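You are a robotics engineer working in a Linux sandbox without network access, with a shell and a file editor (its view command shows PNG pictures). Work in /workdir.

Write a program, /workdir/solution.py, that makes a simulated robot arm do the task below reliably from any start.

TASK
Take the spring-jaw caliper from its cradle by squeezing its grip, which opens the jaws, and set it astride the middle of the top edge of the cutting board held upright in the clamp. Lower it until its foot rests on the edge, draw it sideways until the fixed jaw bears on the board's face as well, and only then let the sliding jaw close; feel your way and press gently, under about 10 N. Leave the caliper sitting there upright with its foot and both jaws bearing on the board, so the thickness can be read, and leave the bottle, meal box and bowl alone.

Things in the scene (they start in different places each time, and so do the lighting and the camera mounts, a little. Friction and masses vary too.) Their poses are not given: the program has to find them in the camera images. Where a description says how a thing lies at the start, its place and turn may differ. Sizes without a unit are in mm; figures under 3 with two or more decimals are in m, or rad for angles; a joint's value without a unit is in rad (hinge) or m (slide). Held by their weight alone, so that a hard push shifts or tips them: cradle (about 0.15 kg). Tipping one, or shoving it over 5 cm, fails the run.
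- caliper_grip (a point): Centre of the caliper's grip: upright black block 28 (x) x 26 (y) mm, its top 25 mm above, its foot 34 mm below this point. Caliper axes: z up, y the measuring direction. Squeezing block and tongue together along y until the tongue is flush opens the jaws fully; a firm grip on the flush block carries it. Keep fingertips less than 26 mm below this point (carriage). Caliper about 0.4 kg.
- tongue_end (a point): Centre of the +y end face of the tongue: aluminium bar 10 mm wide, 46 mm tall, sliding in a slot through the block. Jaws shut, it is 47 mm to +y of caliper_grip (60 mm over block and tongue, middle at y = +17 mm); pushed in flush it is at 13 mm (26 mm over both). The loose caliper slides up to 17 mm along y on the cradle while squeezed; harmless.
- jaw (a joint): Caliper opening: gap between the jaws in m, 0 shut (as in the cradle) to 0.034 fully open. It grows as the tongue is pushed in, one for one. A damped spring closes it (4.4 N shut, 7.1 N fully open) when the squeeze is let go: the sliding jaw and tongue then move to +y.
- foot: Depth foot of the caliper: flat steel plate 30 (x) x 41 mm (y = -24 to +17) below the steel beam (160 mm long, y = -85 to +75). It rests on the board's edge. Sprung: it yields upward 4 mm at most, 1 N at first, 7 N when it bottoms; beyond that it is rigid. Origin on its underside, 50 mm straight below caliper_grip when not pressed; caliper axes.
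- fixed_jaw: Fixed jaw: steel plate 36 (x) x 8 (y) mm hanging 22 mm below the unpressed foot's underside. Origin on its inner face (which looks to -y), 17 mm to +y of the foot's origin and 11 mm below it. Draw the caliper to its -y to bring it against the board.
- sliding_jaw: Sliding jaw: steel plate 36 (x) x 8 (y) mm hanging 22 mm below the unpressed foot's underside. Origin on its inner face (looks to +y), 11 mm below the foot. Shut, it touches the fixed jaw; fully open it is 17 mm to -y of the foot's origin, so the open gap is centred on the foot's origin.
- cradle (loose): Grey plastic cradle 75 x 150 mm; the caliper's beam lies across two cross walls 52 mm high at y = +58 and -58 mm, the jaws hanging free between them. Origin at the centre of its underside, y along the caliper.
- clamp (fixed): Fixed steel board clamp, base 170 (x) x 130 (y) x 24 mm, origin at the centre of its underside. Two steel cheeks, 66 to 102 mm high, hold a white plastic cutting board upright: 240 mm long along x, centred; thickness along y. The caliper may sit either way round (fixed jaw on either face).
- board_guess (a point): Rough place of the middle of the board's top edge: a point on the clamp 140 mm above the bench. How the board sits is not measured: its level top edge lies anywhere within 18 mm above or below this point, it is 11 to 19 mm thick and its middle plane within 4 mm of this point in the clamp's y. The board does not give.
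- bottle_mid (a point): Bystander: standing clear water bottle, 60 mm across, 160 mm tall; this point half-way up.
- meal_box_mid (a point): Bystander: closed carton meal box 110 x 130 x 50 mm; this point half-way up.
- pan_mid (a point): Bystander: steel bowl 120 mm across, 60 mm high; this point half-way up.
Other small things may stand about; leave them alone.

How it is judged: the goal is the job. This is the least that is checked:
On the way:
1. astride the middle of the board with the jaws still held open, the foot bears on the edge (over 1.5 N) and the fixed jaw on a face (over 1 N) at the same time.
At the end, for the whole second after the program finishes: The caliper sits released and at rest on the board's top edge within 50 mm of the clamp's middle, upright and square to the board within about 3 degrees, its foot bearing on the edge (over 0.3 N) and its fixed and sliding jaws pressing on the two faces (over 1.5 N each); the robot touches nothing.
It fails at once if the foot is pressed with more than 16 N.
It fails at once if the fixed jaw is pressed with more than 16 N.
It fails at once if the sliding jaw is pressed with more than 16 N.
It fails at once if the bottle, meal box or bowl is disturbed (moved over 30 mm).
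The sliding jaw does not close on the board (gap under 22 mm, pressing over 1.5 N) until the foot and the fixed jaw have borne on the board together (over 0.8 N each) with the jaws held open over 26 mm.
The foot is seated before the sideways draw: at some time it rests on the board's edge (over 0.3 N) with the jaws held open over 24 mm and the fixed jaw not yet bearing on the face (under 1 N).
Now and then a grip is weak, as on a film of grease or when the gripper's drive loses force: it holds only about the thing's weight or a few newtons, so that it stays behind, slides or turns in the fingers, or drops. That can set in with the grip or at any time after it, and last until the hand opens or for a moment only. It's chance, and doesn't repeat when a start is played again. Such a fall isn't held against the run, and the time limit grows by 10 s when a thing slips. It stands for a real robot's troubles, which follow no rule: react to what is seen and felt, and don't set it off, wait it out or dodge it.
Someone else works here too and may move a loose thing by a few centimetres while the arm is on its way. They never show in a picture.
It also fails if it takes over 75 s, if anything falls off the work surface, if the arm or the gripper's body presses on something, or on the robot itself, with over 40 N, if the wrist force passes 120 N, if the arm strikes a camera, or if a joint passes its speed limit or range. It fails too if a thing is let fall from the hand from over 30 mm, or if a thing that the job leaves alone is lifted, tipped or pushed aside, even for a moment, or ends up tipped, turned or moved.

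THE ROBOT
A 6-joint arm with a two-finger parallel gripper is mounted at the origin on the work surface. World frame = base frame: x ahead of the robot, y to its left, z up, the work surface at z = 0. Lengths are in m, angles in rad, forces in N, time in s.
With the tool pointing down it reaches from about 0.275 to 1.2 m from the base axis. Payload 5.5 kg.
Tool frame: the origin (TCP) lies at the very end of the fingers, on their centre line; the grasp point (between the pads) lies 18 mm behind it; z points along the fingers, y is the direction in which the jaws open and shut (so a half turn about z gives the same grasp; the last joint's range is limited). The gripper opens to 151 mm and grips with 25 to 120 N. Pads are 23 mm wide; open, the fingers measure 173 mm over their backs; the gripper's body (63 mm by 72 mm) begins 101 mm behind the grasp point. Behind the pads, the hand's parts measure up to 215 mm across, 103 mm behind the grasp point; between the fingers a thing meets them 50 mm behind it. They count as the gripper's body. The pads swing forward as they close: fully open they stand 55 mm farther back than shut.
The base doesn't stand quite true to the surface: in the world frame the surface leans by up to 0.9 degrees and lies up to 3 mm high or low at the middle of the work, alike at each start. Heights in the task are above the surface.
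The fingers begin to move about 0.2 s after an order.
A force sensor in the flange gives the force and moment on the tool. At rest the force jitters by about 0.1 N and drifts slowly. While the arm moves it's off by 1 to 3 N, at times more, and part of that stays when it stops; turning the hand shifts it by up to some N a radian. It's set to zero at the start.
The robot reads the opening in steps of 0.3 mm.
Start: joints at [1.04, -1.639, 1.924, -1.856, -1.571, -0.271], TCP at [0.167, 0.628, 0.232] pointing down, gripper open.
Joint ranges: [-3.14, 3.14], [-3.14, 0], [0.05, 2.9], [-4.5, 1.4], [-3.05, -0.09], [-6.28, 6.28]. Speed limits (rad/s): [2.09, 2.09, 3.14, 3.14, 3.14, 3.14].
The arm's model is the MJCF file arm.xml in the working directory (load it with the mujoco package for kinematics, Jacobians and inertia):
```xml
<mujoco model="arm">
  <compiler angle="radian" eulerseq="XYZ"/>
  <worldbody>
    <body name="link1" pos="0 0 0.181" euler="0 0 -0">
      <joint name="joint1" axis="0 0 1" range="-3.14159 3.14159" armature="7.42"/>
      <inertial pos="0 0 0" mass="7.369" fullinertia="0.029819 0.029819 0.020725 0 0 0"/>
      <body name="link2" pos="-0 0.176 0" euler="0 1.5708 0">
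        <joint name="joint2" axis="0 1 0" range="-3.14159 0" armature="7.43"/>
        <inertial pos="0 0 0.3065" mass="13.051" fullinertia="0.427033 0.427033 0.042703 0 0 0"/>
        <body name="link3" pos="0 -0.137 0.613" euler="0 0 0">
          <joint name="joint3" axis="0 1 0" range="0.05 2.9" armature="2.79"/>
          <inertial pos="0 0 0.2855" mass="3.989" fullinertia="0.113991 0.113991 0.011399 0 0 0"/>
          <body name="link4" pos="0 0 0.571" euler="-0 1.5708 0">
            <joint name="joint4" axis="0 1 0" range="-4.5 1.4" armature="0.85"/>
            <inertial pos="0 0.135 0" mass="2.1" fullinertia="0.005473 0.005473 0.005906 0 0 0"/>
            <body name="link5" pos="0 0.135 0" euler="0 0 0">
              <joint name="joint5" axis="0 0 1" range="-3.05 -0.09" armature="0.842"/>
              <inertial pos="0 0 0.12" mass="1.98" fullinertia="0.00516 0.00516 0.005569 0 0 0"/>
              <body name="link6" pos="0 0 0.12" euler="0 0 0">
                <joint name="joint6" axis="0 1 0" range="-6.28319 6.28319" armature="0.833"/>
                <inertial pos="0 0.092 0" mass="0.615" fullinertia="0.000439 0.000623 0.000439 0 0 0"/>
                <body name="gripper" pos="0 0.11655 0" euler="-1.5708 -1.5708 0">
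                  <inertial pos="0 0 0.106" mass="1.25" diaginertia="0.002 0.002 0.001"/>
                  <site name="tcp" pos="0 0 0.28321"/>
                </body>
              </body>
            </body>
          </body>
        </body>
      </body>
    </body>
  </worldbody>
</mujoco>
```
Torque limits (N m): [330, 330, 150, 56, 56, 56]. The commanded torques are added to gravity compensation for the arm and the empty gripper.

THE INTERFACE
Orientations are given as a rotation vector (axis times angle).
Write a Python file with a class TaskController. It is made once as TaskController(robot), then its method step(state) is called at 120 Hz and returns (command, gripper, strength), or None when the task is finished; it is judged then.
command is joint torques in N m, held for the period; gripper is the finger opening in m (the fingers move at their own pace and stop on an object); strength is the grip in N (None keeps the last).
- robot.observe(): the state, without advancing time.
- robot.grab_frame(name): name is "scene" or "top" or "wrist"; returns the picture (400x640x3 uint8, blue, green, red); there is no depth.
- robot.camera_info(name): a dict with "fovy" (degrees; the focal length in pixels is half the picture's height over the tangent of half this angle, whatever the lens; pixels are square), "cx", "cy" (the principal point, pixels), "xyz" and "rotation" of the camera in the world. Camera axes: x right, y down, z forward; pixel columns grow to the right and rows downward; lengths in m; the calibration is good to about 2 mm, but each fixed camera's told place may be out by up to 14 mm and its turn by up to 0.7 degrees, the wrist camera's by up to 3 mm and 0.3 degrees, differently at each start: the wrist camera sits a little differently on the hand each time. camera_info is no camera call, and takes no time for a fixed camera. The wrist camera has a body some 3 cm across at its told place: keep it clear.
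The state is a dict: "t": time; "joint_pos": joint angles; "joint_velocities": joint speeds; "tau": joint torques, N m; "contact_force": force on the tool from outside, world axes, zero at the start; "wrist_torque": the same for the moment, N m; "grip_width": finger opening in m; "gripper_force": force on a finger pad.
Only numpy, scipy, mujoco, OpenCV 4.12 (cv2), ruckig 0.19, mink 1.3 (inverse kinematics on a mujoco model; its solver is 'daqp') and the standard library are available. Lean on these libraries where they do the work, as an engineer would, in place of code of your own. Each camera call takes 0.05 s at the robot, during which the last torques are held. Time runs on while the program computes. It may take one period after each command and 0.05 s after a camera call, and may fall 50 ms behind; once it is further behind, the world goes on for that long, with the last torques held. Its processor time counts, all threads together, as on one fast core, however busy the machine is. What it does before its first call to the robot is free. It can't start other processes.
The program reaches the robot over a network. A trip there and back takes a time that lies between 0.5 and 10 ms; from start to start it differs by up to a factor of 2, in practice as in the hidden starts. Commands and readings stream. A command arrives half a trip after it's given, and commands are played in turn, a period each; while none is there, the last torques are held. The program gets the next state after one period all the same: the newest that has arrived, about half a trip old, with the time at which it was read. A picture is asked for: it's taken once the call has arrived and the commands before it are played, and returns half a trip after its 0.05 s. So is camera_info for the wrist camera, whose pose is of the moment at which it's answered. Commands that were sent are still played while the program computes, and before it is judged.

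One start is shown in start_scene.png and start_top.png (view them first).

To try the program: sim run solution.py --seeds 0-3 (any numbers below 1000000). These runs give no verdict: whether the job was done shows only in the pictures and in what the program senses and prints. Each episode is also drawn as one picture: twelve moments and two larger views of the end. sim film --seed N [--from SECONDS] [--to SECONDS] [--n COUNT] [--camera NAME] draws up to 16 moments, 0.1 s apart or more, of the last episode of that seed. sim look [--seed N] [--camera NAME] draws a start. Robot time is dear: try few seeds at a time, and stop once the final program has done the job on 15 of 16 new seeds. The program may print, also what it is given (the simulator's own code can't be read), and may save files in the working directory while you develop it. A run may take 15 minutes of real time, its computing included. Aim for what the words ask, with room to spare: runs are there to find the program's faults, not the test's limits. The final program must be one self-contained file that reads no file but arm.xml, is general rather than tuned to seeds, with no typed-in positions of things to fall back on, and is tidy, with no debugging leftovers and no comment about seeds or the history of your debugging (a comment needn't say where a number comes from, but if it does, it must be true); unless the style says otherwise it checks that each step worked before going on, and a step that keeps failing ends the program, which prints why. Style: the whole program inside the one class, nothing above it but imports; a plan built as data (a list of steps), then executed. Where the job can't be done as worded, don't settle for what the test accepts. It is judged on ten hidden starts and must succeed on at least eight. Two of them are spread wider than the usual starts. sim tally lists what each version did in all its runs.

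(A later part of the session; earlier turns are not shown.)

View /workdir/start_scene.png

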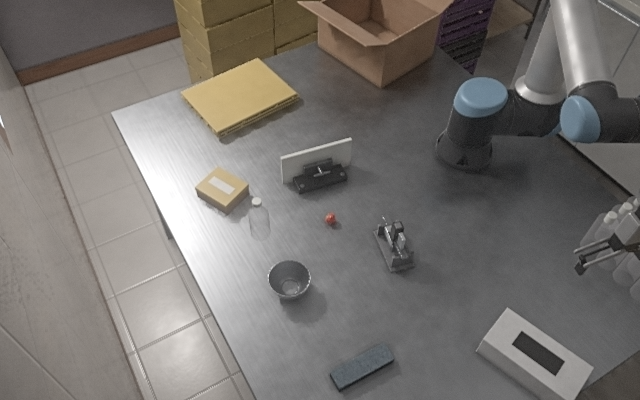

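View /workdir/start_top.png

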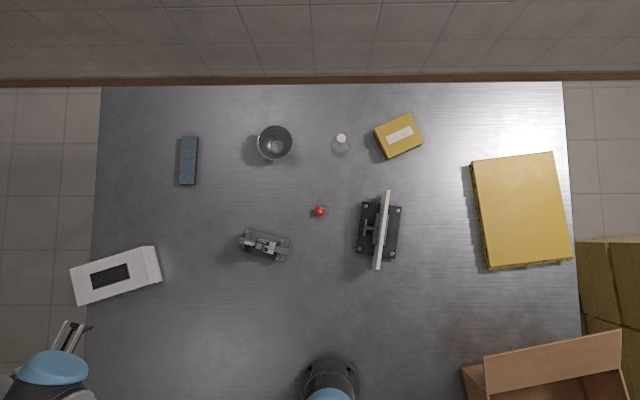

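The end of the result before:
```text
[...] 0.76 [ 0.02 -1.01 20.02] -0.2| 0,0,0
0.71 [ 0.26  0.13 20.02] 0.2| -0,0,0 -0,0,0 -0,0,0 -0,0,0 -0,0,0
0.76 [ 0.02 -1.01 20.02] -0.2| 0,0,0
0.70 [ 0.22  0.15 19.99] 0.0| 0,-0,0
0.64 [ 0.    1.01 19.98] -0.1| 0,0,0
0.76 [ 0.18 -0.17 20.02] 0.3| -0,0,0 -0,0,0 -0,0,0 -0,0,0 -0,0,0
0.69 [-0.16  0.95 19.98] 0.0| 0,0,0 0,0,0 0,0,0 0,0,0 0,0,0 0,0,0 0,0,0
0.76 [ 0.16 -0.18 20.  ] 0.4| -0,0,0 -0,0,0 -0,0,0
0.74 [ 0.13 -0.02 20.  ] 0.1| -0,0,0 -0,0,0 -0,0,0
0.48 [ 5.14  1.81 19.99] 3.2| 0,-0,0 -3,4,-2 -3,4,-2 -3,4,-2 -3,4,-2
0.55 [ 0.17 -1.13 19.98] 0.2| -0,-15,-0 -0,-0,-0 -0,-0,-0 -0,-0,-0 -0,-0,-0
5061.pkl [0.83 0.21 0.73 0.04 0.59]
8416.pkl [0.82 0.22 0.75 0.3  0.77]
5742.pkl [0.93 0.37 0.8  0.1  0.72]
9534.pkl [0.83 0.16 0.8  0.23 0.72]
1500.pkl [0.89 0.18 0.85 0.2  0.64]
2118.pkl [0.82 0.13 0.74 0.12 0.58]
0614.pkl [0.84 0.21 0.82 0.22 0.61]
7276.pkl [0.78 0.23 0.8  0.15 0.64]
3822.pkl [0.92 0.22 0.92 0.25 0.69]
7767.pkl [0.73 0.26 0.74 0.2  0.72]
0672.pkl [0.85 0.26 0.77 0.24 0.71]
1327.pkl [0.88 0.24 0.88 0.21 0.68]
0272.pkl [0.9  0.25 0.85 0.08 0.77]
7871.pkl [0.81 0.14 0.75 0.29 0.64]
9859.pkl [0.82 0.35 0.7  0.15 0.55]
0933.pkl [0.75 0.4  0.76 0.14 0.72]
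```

```bash
cd /workdir; sim run solution.py --seeds 302,400-407 > f5.txt; grep -e ^seed.*ran -e stopped -e FAIL -e inspect -e Done -e Giving -e draw_ -e hunt -e 'slid [1-9]' -e Error f5.txt; sim tally | tail -1
```

```text
seed 302: ran (34.11 s)
     27.7 s  draw_sideways: drawn 12.1 mm, jaw 4.9 N, foot 4.0 N
     32.8 s  inspect: off the ideal seat by [-0.6 -0.1 -0.4] mm, [0.1 0.4 0.8] degrees
    Done: the caliper sits on the board.
seed 400: ran (32.99 s)
     26.5 s  draw_sideways: drawn 13.5 mm, jaw 5.0 N, foot 4.1 N
     31.7 s  inspect: off the ideal seat by [-0.  -0.2  0.1] mm, [ 0.1 -0.1  1.2] degrees
    Done: the caliper sits on the board.
seed 401: ran (30.83 s)
     24.8 s  draw_sideways: drawn 9.8 mm, jaw 5.2 N, foot 4.2 N
     29.5 s  inspect: off the ideal seat by [ 0.  -0.4  1.6] mm, [ 0.1 -0.2  0.1] degrees
    Done: the caliper sits on the board.
seed 402: ran (32.22 s)
     26.1 s  draw_sideways: drawn 10.5 mm, jaw 4.9 N, foot 4.0 N
     30.9 s  inspect: off the ideal seat by [ 0.1 -0.5  2.3] mm, [0.2 0.2 0.6] degrees
    Done: the caliper sits on the board.
seed 403: ran (31.96 s)
     25.8 s  draw_sideways: drawn 10.5 mm, jaw 5.1 N, foot 4.0 N
     30.6 s  inspect: off the ideal seat by [ 0.3 -0.3  1.2] mm, [ 0.7 -0.2  0.4] degrees
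    Done: the caliper sits on the board.
seed 404: ran (31.59 s)
     25.4 s  draw_sideways: drawn 10.8 mm, jaw 5.0 N, foot 3.9 N
     30.3 s  inspect: off the ideal seat by [ 0.2 -0.5  1.5] mm, [ 0.2 -0.1  0.1] degrees
    Done: the caliper sits on the board.
seed 405: ran (48.15 s)
     15.4 s  lift: FAILED, it slid 15 mm in the fingers
     22.1 s  hunt_caliper: at [577.7 259.5  94. ] mm, heading 28.0, tilt 0.0, match 0.48
     41.9 s  draw_sideways: drawn 11.5 mm, jaw 4.9 N, foot 4.1 N
     46.8 s  inspect: off the ideal seat by [-0.6  0.1  2. ] mm, [-0.1  0.4  1.2] degrees
    Done: the caliper sits on the board.
seed 406: ran (31.6 s)
     25.3 s  draw_sideways: drawn 10.7 mm, jaw 5.0 N, foot 4.1 N
     30.3 s  inspect: off the ideal seat by [-0.7 -0.4 -0.4] mm, [ 0.1 -0.5 -0.1] degrees
    Done: the caliper sits on the board.
seed 407: ran (31.43 s)
     25.2 s  draw_sideways: drawn 11.0 mm, jaw 5.0 N, foot 3.9 N
     30.1 s  inspect: off the ideal seat by [ 0.4 -0.3  0.5] mm, [ 0.5 -0.5  0.1] degrees
    Done: the caliper sits on the board.
version 23, solution.py as it stands: 9 runs, on seeds 302,400-407; peak wrist force 11 N, highest fall 0 mm, largest shift of a thing to be left alone 1 mm
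```

```bash
cd /workdir; sim run solution.py --seeds 408-415 > f6.txt; grep -e '^seed.*ran' -e stopped -e FAIL -e inspect -e Done -e Giving -e draw_ -e hunt -e 'slid [1-9]' -e Error f6.txt; sim tally | tail -3
```

```text
seed 408: ran (31.78 s)
     25.4 s  draw_sideways: drawn 12.5 mm, jaw 5.1 N, foot 4.0 N
     30.5 s  inspect: off the ideal seat by [-0.4 -0.4  1.2] mm, [-0.1 -0.   0.5] degrees
    Done: the caliper sits on the board.
seed 409: ran (31.69 s)
     25.5 s  draw_sideways: drawn 11.2 mm, jaw 5.0 N, foot 3.9 N
     30.4 s  inspect: off the ideal seat by [-0.1 -0.2  2. ] mm, [ 0.2 -0.2  0.2] degrees
    Done: the caliper sits on the board.
seed 410: ran (31.58 s)
     25.2 s  draw_sideways: drawn 12.7 mm, jaw 5.1 N, foot 4.1 N
     30.3 s  inspect: off the ideal seat by [ 0.3 -0.4  1.6] mm, [ 0.1 -0.2  0.2] degrees
    Done: the caliper sits on the board.
seed 411: ran (32.69 s)
     26.5 s  draw_sideways: drawn 10.8 mm, jaw 4.9 N, foot 3.9 N
     31.4 s  inspect: off the ideal seat by [-0.5 -0.2  1.8] mm, [-0.1  0.2  0.5] degrees
    Done: the caliper sits on the board.
seed 412: ran (47.55 s)
     14.8 s  lift: FAILED, it slid 15 mm in the fingers
     21.7 s  hunt_caliper: at [ 531.5 -251.4   94. ] mm, heading -44.0, tilt 0.0, match 0.64
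     41.4 s  draw_sideways: drawn 10.4 mm, jaw 5.0 N, foot 3.9 N
     46.2 s  inspect: off the ideal seat by [-0.  -0.1  1.5] mm, [-0.1  0.9  1.3] degrees
    Done: the caliper sits on the board.
seed 413: ran (45.04 s, 0.05 s of it while the program computed)
     15.7 s  carry: FAILED, the caliper has dropped
     20.2 s  hunt_caliper: at [ 450.8 -150.1   94. ] mm, heading 4.0, tilt 0.0, match 0.71
     38.9 s  draw_sideways: drawn 9.8 mm, jaw 4.9 N, foot 4.0 N
     43.7 s  inspect: off the ideal seat by [ 0.  -0.3  0.6] mm, [0.2 0.6 0.4] degrees
    Done: the caliper sits on the board.
seed 414: ran (31.07 s)
     24.9 s  draw_sideways: drawn 10.8 mm, jaw 5.2 N, foot 4.1 N
     29.8 s  inspect: off the ideal seat by [-0.1 -0.4  1.7] mm, [0.  0.3 0.6] degrees
    Done: the caliper sits on the board.
seed 415: ran (32.72 s)
     26.3 s  draw_sideways: drawn 12.5 mm, jaw 5.0 N, foot 3.9 N
     31.4 s  inspect: off the ideal seat by [0.  0.3 1.5] mm, [0.1 0.5 1. ] degrees
    Done: the caliper sits on the board.
version 21, solution.py: 8 runs, on seeds 300-307; peak wrist force 11 N, highest fall 0 mm, largest shift of a thing to be left alone 2 mm
version 22, dev.py: 1 runs, on seeds 302; peak wrist force 10 N, highest fall 0 mm, largest shift of a thing to be left alone 1 mm
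version 23, solution.py as it stands: 17 runs, on seeds 302,400-415; peak wrist force 11 N, highest fall 4 mm, largest shift of a thing to be left alone 3 mm
```

```bash
cd /workdir; sed -n '/seed 413: ran/,/seed 414: ran/p' f6.txt; python3 -c "
import cv2,glob,numpy as np
ims=[]
for s in range(400,416):
    f=sorted(glob.glob(f'pics/film_*_{s}.png'))[-1]
    im=cv2.imread(f)[675:]
    im=cv2.resize(im,(800,int(im.shape[0]*800/im.shape[1])),interpolation=cv2.INTER_AREA)
    cv2.putText(im,str(s),(5,40),0,0.8,(0,0,255),2)
    ims.append(im)
for k in range(2):
    a=ims[8*k:8*k+8]
    cv2.imwrite(f'/tmp/m{k}.png',np.vstack([np.hstack(a[i:i+2]) for i in range(0,8,2)]))
"; ls; ls pics | grep 413
```

View /tmp/m0.png

View /tmp/m1.png

```text
seed 413: ran (45.04 s, 0.05 s of it while the program computed)
  peaks (forces smoothed over 0.04 s; joint_speed as a share of its limit): {'wrist_N': 7.81, 'joint_speed': 0.49}
  printed:
      0.6 s  survey: clamp at [430. 306.   0.] mm, heading -22.0, tilt 0.0, cradle at [ 460. -168.   94.] mm, heading 4.0, tilt 0.0
      5.3 s  measure_board: at [416.1 301.9 147. ] mm, heading -21.9, tilt 0.0, 17.8 mm thick, 99% of its edges seen
      9.1 s  locate_caliper: at [ 450.  -169.5   89.8] mm, heading 3.3, tilt 0.6, 80% of its edges seen
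     11.7 s  approach_caliper: ok
     14.2 s  squeeze: in hand at [ 0.1  0.5 20.1] mm, heading 0.0, tilt 0.2
     15.0 s  lift: weight 4.4 N, slid 0.0 mm
     15.0 s  check_slant: ok
     15.7 s  carry: FAILED, the caliper has dropped
     15.7 s  put_back: nothing left in the hand
     17.4 s  let_go: ok
     20.2 s  hunt_caliper: at [ 450.8 -150.1   94. ] mm, heading 4.0, tilt 0.0, match 0.71
     22.5 s  locate_caliper: at [ 449.2 -149.7   90.1] mm, heading 2.7, tilt 0.9, 79% of its edges seen
     25.1 s  approach_caliper: ok
     27.6 s  squeeze: in hand at [ 0.4  0.6 20.1] mm, heading 0.2, tilt 0.7
     28.4 s  lift: weight 4.3 N, slid 0.0 mm
     28.4 s  check_slant: ok
     31.5 s  carry: slid 0.0 mm in the fingers
     36.3 s  seat_foot: foot at -0.8 mm, pressing 4.1 N
     38.9 s  draw_sideways: drawn 9.8 mm, jaw 4.9 N, foot 4.0 N
     42.0 s  release: ok
     43.7 s  inspect: off the ideal seat by [ 0.  -0.3  0.6] mm, [0.2 0.6 0.4] degrees
    Done: the caliper sits on the board.
seed 414: ran (31.07 s)
arm.xml
base.py
brd.txt
cal.py
d
dev.py
dev.txt
dev2.py
dist.py
drop.txt
e1.py
e1.txt
ed.py
f1.txt
f2.txt
f3.txt
f4.txt
f5.txt
f6.txt
ins.txt
m.png
m2.png
m3.png
m4.png
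off.py
old
p0.py
pics
plot.py
rect.py
redo.txt
show.py
slip.txt
solution.py
start_scene.png
start_top.png
t1.py
t10.py
t11.py
t2.py
t3.py
t4.py
t5.py
t6.py
t7.py
t8.py
t9.py
v1.py
vis.py
film_103_413.png
```

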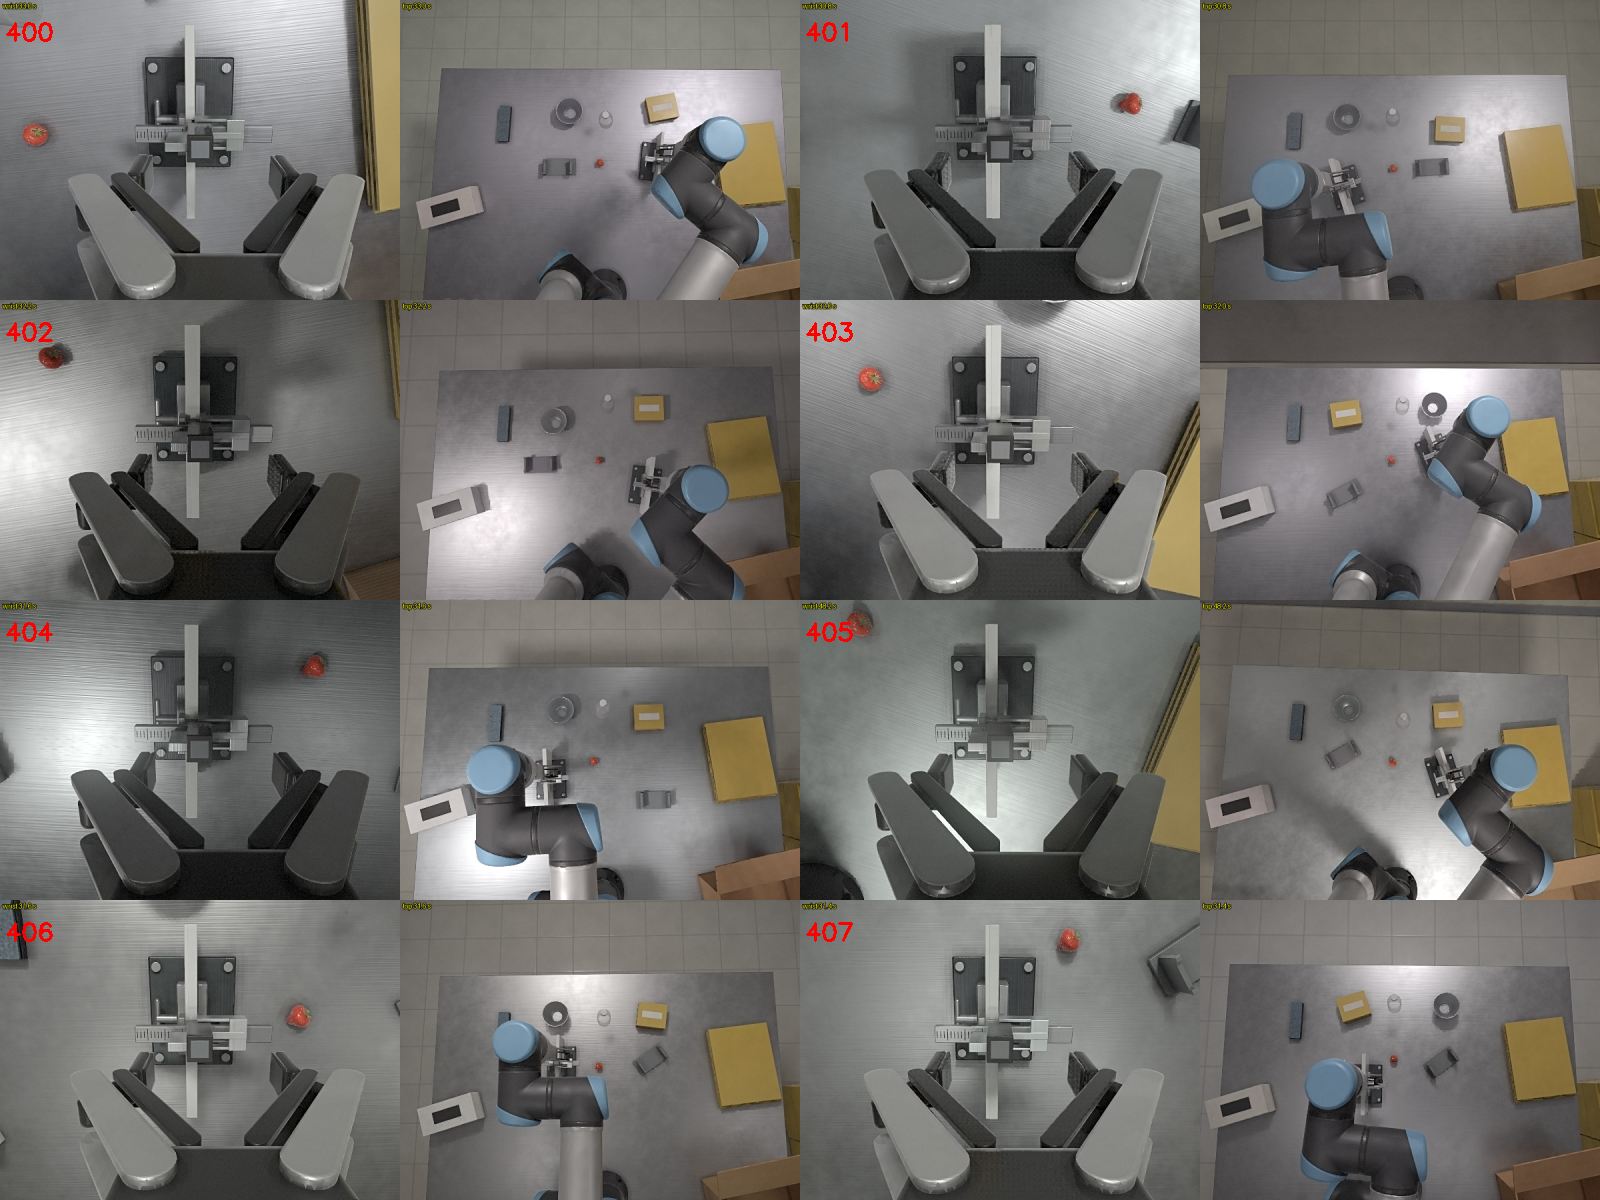

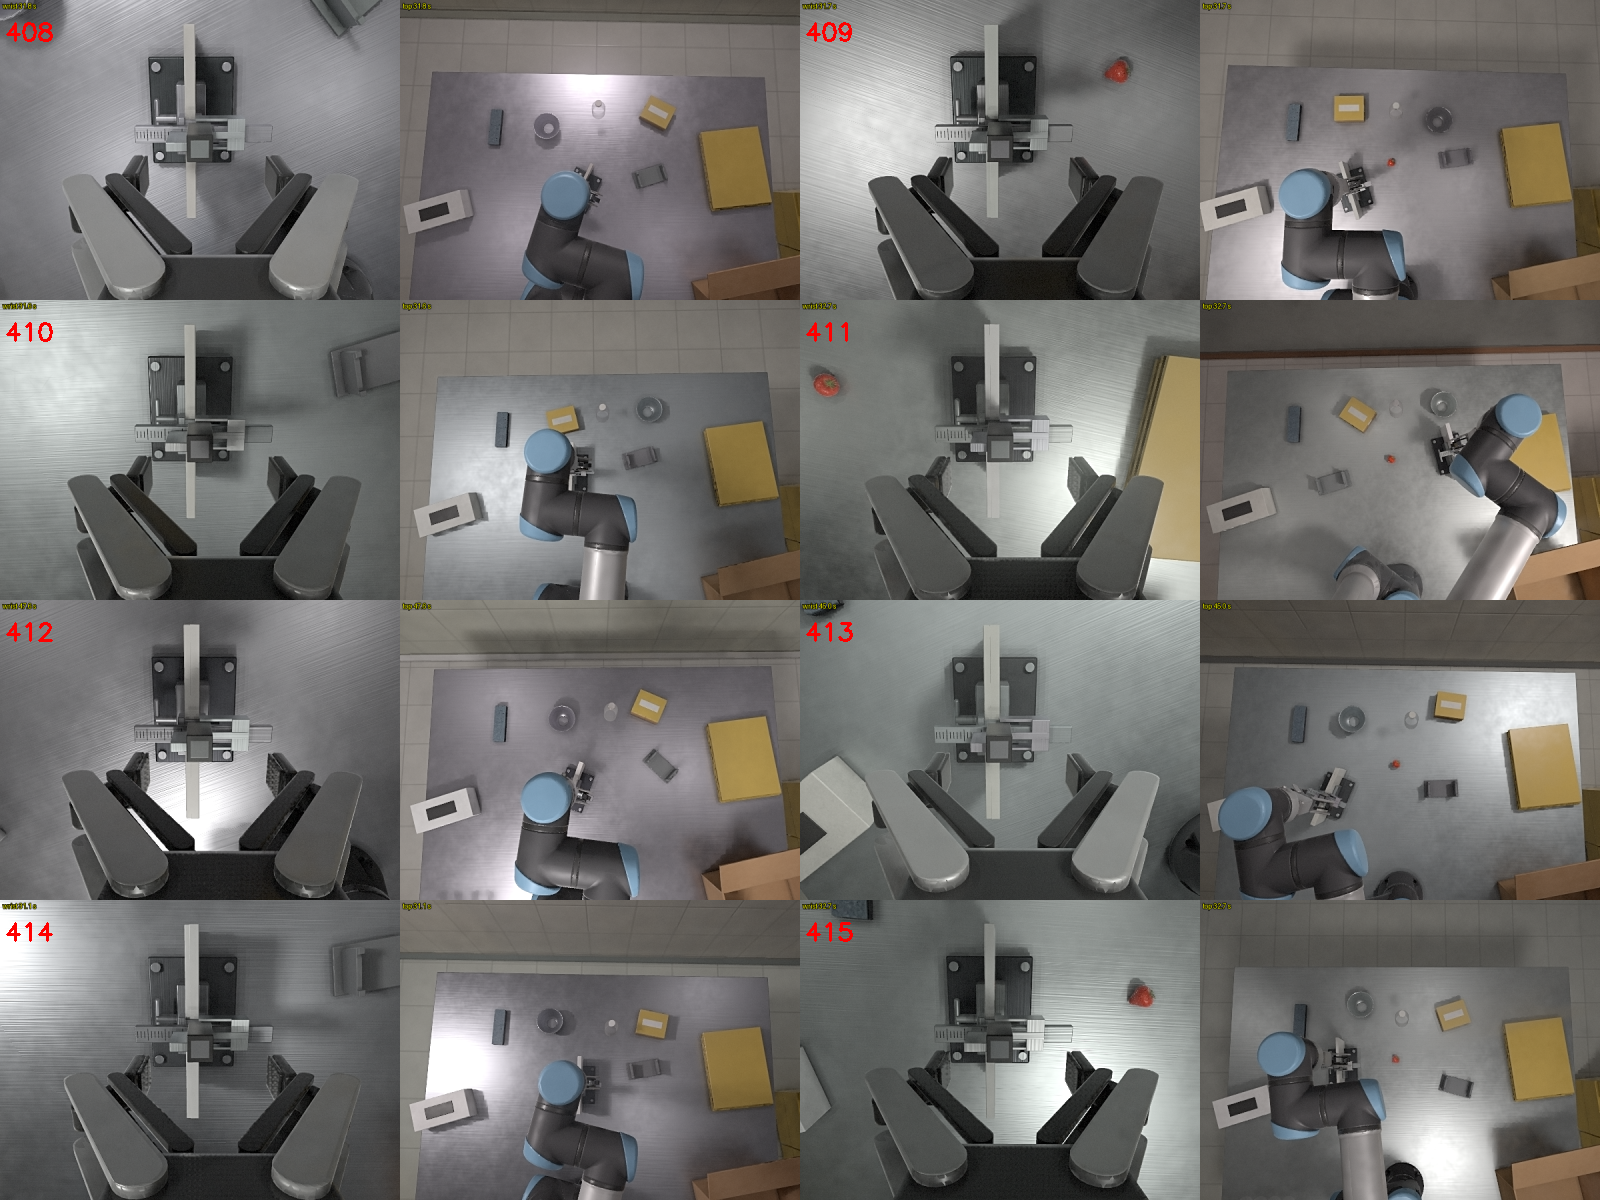

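```bash
cd /workdir; grep -n -A32 'def inspect' solution.py; grep -n -A40 'def seat_foot' solution.py; grep -h -e seat_foot -e inspect f5.txt f6.txt; sim film --seed 413 --from 14.6 --to 17.6 --n 12 --camera scene
```

```text
329:    def inspect(self):
330-        """Measures how the released caliper sits on the board."""
331-        yield from self.locate_caliper()
332-        seat = self.on_board(self.caliper)
333-        x, y, z = seat[:3, 3] - (0, (self.thickness - self.STROKE) / 2, self.FOOT_DROP - 0.002)
334-        angles = np.degrees(self.euler(seat))
335-        report = f"off the ideal seat by {np.round(1000 * np.r_[x, y, z], 1)} mm, {angles.round(1)} degrees"
336-        self.require(abs(x) < 0.03 and abs(y) < 0.003 and abs(z) < 0.008 and max(abs(angles)) < 3, report)
337-        return report
338-
339-    # ------------------------------------------------------------------ remedies
340-
341-    def let_go(self):
342-        self.holding, self.opening = False, self.OPEN
343-        yield from self.wait(0.3 + (self.OPEN - self.state["grip_width"]) / 0.13)
344-        yield from self.move(self.hand @ self.frame(z=0.06), self.MEDIUM)
345-
346-    def rise_from_board(self):
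347-        yield from self.move(self.frame(z=self.HOVER) @ self.hand, self.SLOW)
348-
349-    def turn_round(self):
350-        self.caliper = self.turned_round()
351-        yield from self.travel(self.frame(z=0.015) @ self.caliper @ np.linalg.inv(self.held), self.LOOK_Z)
352-
353-    def put_back(self):
354-        """Sets the caliper down where it came from."""
355-        if self.state["grip_width"] < self.FLUSH / 2:
356-            self.caliper = self.frame(*self.hand[:2, 3])        # a place to start looking
357-            return "nothing left in the hand"
358-        rest = self.caliper @ self.frame(y=self.slide) @ np.linalg.inv(self.held)
359-        if self.apart(self.hand, rest) > 0.04:
360-            yield from self.travel(self.frame(z=0.04) @ rest, self.hand[2, 3])
361-        yield from self.move(self.frame(z=-0.008) @ rest, self.FEEL, self.bump_guard(0.5))
290:    def seat_foot(self):
291-        """Lowers the open jaws astride the board until the foot bears on its edge."""
292-        yield from self.tare()
293-        yield from self.move(self.over_board(self.HOVER - 0.005), self.MEDIUM)
294-        touched = yield from self.move(self.over_board(self.CLOSE), self.SLOW, lambda: self.feels(2, 2.5))
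295-        touched = touched or (yield from self.move(self.over_board(-0.014), self.FEEL, lambda: self.feels(2, 2.0)))
296-        self.require(touched, "no edge under the foot")
297-        self.require(self.is_flush(), "the caliper has dropped")
298-        yield from self.press(0.0, self.FOOT_FORCE)
299-        if not self.is_lying():
300-            yield from self.track_held()
301-        seat = self.on_board(self.hand @ self.held)
302-        height, pitch = seat[2, 3] - self.FOOT_DROP, np.degrees(self.euler(seat)[1])
303-        self.require(self.force()[2] > 2.5, "the foot does not bear")
304-        self.require(abs(height) < 0.011, f"stopped {1000 * height:.0f} mm above the edge")
305-        self.require(abs(pitch) < 4, f"the caliper has turned {pitch:.0f} degrees in the fingers")
306-        return f"foot at {1000 * height:.1f} mm, pressing {self.force()[2]:.1f} N"
307-
308-    def draw_sideways(self):
309-        """Draws the caliper to its -y until the fixed jaw bears on the face."""
310-        start, slack = self.hand, (self.STROKE - self.thickness) / 2
311-        goal = start @ self.held @ self.frame(y=-slack - 0.010) @ np.linalg.inv(self.held)
312-        touched = yield from self.move(goal, self.DRAW, lambda: self.feels(1, self.JAW_FORCE - 0.5))
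313-        self.require(touched, "no face against the fixed jaw")
314-        yield from self.press(self.JAW_FORCE, self.FOOT_FORCE)
315-        drawn, (_, jaw, foot) = self.apart(start, self.hand), self.force()
316-        self.require(drawn > slack - 0.004, "the caliper stuck short of the face")
317-        self.require(self.is_flush(), "the jaws are no longer held open")
318-        self.require(3.5 < jaw < 8 and 2.5 < foot < 7, f"jaw {jaw:.1f} N and foot {foot:.1f} N do not hold")
319-        return f"drawn {1000 * drawn:.1f} mm, jaw {jaw:.1f} N, foot {foot:.1f} N"
320-
321-    def release(self):
322-        """Lets the tongue out slowly while the other finger keeps the block upright."""
323-        self.holding, self.gap, self.slide = False, self.thickness, 0.0
324-        self.caliper = self.hand @ self.held
325-        yield from self.work_fingers(self.FLUSH + self.STROKE - self.gap + 0.008, 0.018)
326-        self.require(self.state["gripper_force"] < 2, "the caliper still leans on a finger")
327-        yield from self.let_go()
328-
329-    def inspect(self):
330-        """Measures how the released caliper sits on the board."""
     24.5 s  seat_foot: foot at 0.9 mm, pressing 4.0 N
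     32.8 s  inspect: off the ideal seat by [-0.6 -0.1 -0.4] mm, [0.1 0.4 0.8] degrees
     23.0 s  seat_foot: foot at -1.3 mm, pressing 4.0 N
     31.7 s  inspect: off the ideal seat by [-0.  -0.2  0.1] mm, [ 0.1 -0.1  1.2] degrees
     22.1 s  seat_foot: foot at -0.4 mm, pressing 4.1 N
     29.5 s  inspect: off the ideal seat by [ 0.  -0.4  1.6] mm, [ 0.1 -0.2  0.1] degrees
     23.2 s  seat_foot: foot at 0.5 mm, pressing 3.9 N
     30.9 s  inspect: off the ideal seat by [ 0.1 -0.5  2.3] mm, [0.2 0.2 0.6] degrees
     23.1 s  seat_foot: foot at -1.3 mm, pressing 3.9 N
     30.6 s  inspect: off the ideal seat by [ 0.3 -0.3  1.2] mm, [ 0.7 -0.2  0.4] degrees
     22.4 s  seat_foot: foot at 0.1 mm, pressing 4.0 N
     30.3 s  inspect: off the ideal seat by [ 0.2 -0.5  1.5] mm, [ 0.2 -0.1  0.1] degrees
     38.9 s  seat_foot: foot at 0.2 mm, pressing 3.9 N
     46.8 s  inspect: off the ideal seat by [-0.6  0.1  2. ] mm, [-0.1  0.4  1.2] degrees
     22.4 s  seat_foot: foot at 0.6 mm, pressing 4.0 N
     30.3 s  inspect: off the ideal seat by [-0.7 -0.4 -0.4] mm, [ 0.1 -0.5 -0.1] degrees
     22.2 s  seat_foot: foot at -1.5 mm, pressing 4.0 N
     30.1 s  inspect: off the ideal seat by [ 0.4 -0.3  0.5] mm, [ 0.5 -0.5  0.1] degrees
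     22.3 s  seat_foot: foot at 0.2 mm, pressing 4.0 N
     30.5 s  inspect: off the ideal seat by [-0.4 -0.4  1.2] mm, [-0.1 -0.   0.5] degrees
     22.6 s  seat_foot: foot at 0.7 mm, pressing 4.0 N
     30.4 s  inspect: off the ideal seat by [-0.1 -0.2  2. ] mm, [ 0.2 -0.2  0.2] degrees
     21.8 s  seat_foot: foot at 0.2 mm, pressing 3.9 N
     30.3 s  inspect: off the ideal seat by [ 0.3 -0.4  1.6] mm, [ 0.1 -0.2  0.2] degrees
     23.6 s  seat_foot: foot at 0.7 mm, pressing 4.0 N
     31.4 s  inspect: off the ideal seat by [-0.5 -0.2  1.8] mm, [-0.1  0.2  0.5] degrees
     38.6 s  seat_foot: foot at -0.6 mm, pressing 4.0 N
     46.2 s  inspect: off the ideal seat by [-0.  -0.1  1.5] mm, [-0.1  0.9  1.3] degrees
     36.3 s  seat_foot: foot at -0.8 mm, pressing 4.1 N
     43.7 s  inspect: off the ideal seat by [ 0.  -0.3  0.6] mm, [0.2 0.6 0.4] degrees
     21.9 s  seat_foot: foot at -0.1 mm, pressing 4.0 N
     29.8 s  inspect: off the ideal seat by [-0.1 -0.4  1.7] mm, [0.  0.3 0.6] degrees
     23.0 s  seat_foot: foot at -1.0 mm, pressing 4.1 N
     31.4 s  inspect: off the ideal seat by [0.  0.3 1.5] mm, [0.1 0.5 1. ] degrees
picture: /workdir/pics/part_2_413.png
```

View /workdir/pics/part_2_413.png

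```bash
cd /workdir; mkdir -p dev_files; for f in *.py *.txt m*.png; do [ "$f" = solution.py ] || mv "$f" dev_files/; done; mv d old dev_files/; ls; grep -n -e 'open(' -e 'imwrite' -e 'imread' -e seed -e '\.xml' -e '^import' -e '^from' -e '^class' solution.py; sim tally | tail -1
```

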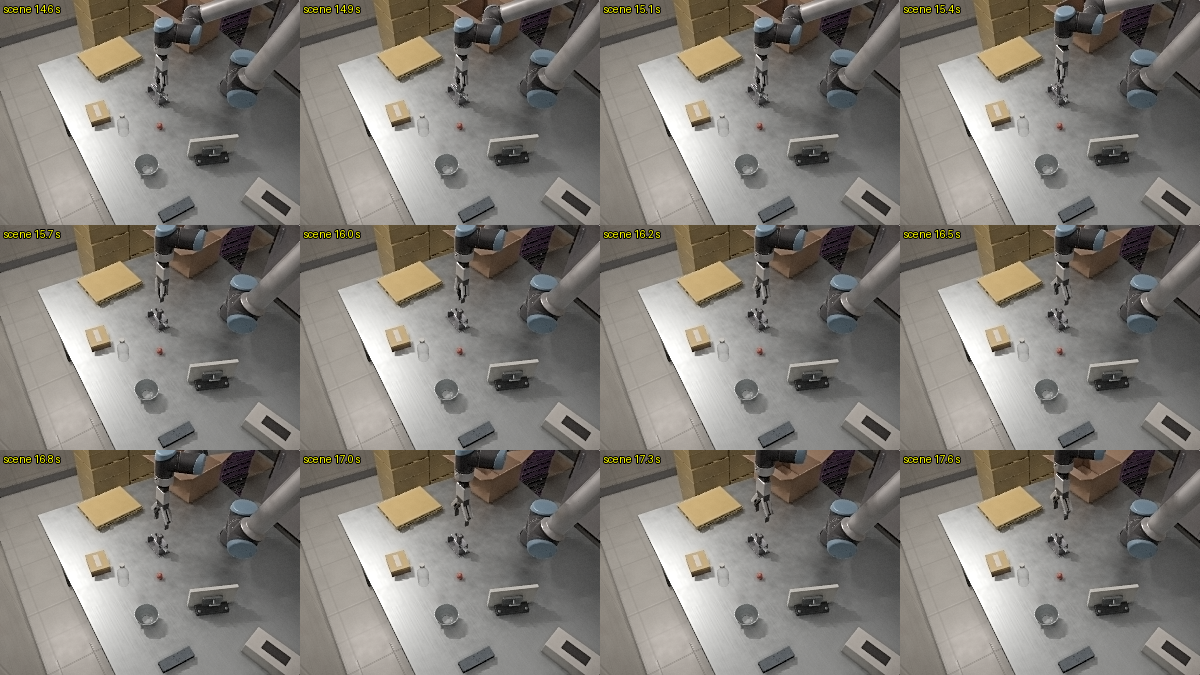

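```text
arm.xml
dev_files
pics
solution.py
start_scene.png
start_top.png
1:import itertools
3:import cv2
4:import mink
5:import mujoco
6:import numpy as np
7:import ruckig
8:from scipy.optimize import least_squares
9:from scipy.spatial.transform import Rotation
12:class TaskController:
86:        self.model = mujoco.MjModel.from_xml_path("arm.xml")
version 23, solution.py as it stands: 17 runs, on seeds 302,400-415; peak wrist force 11 N, highest fall 4 mm, largest shift of a thing to be left alone 3 mm
```

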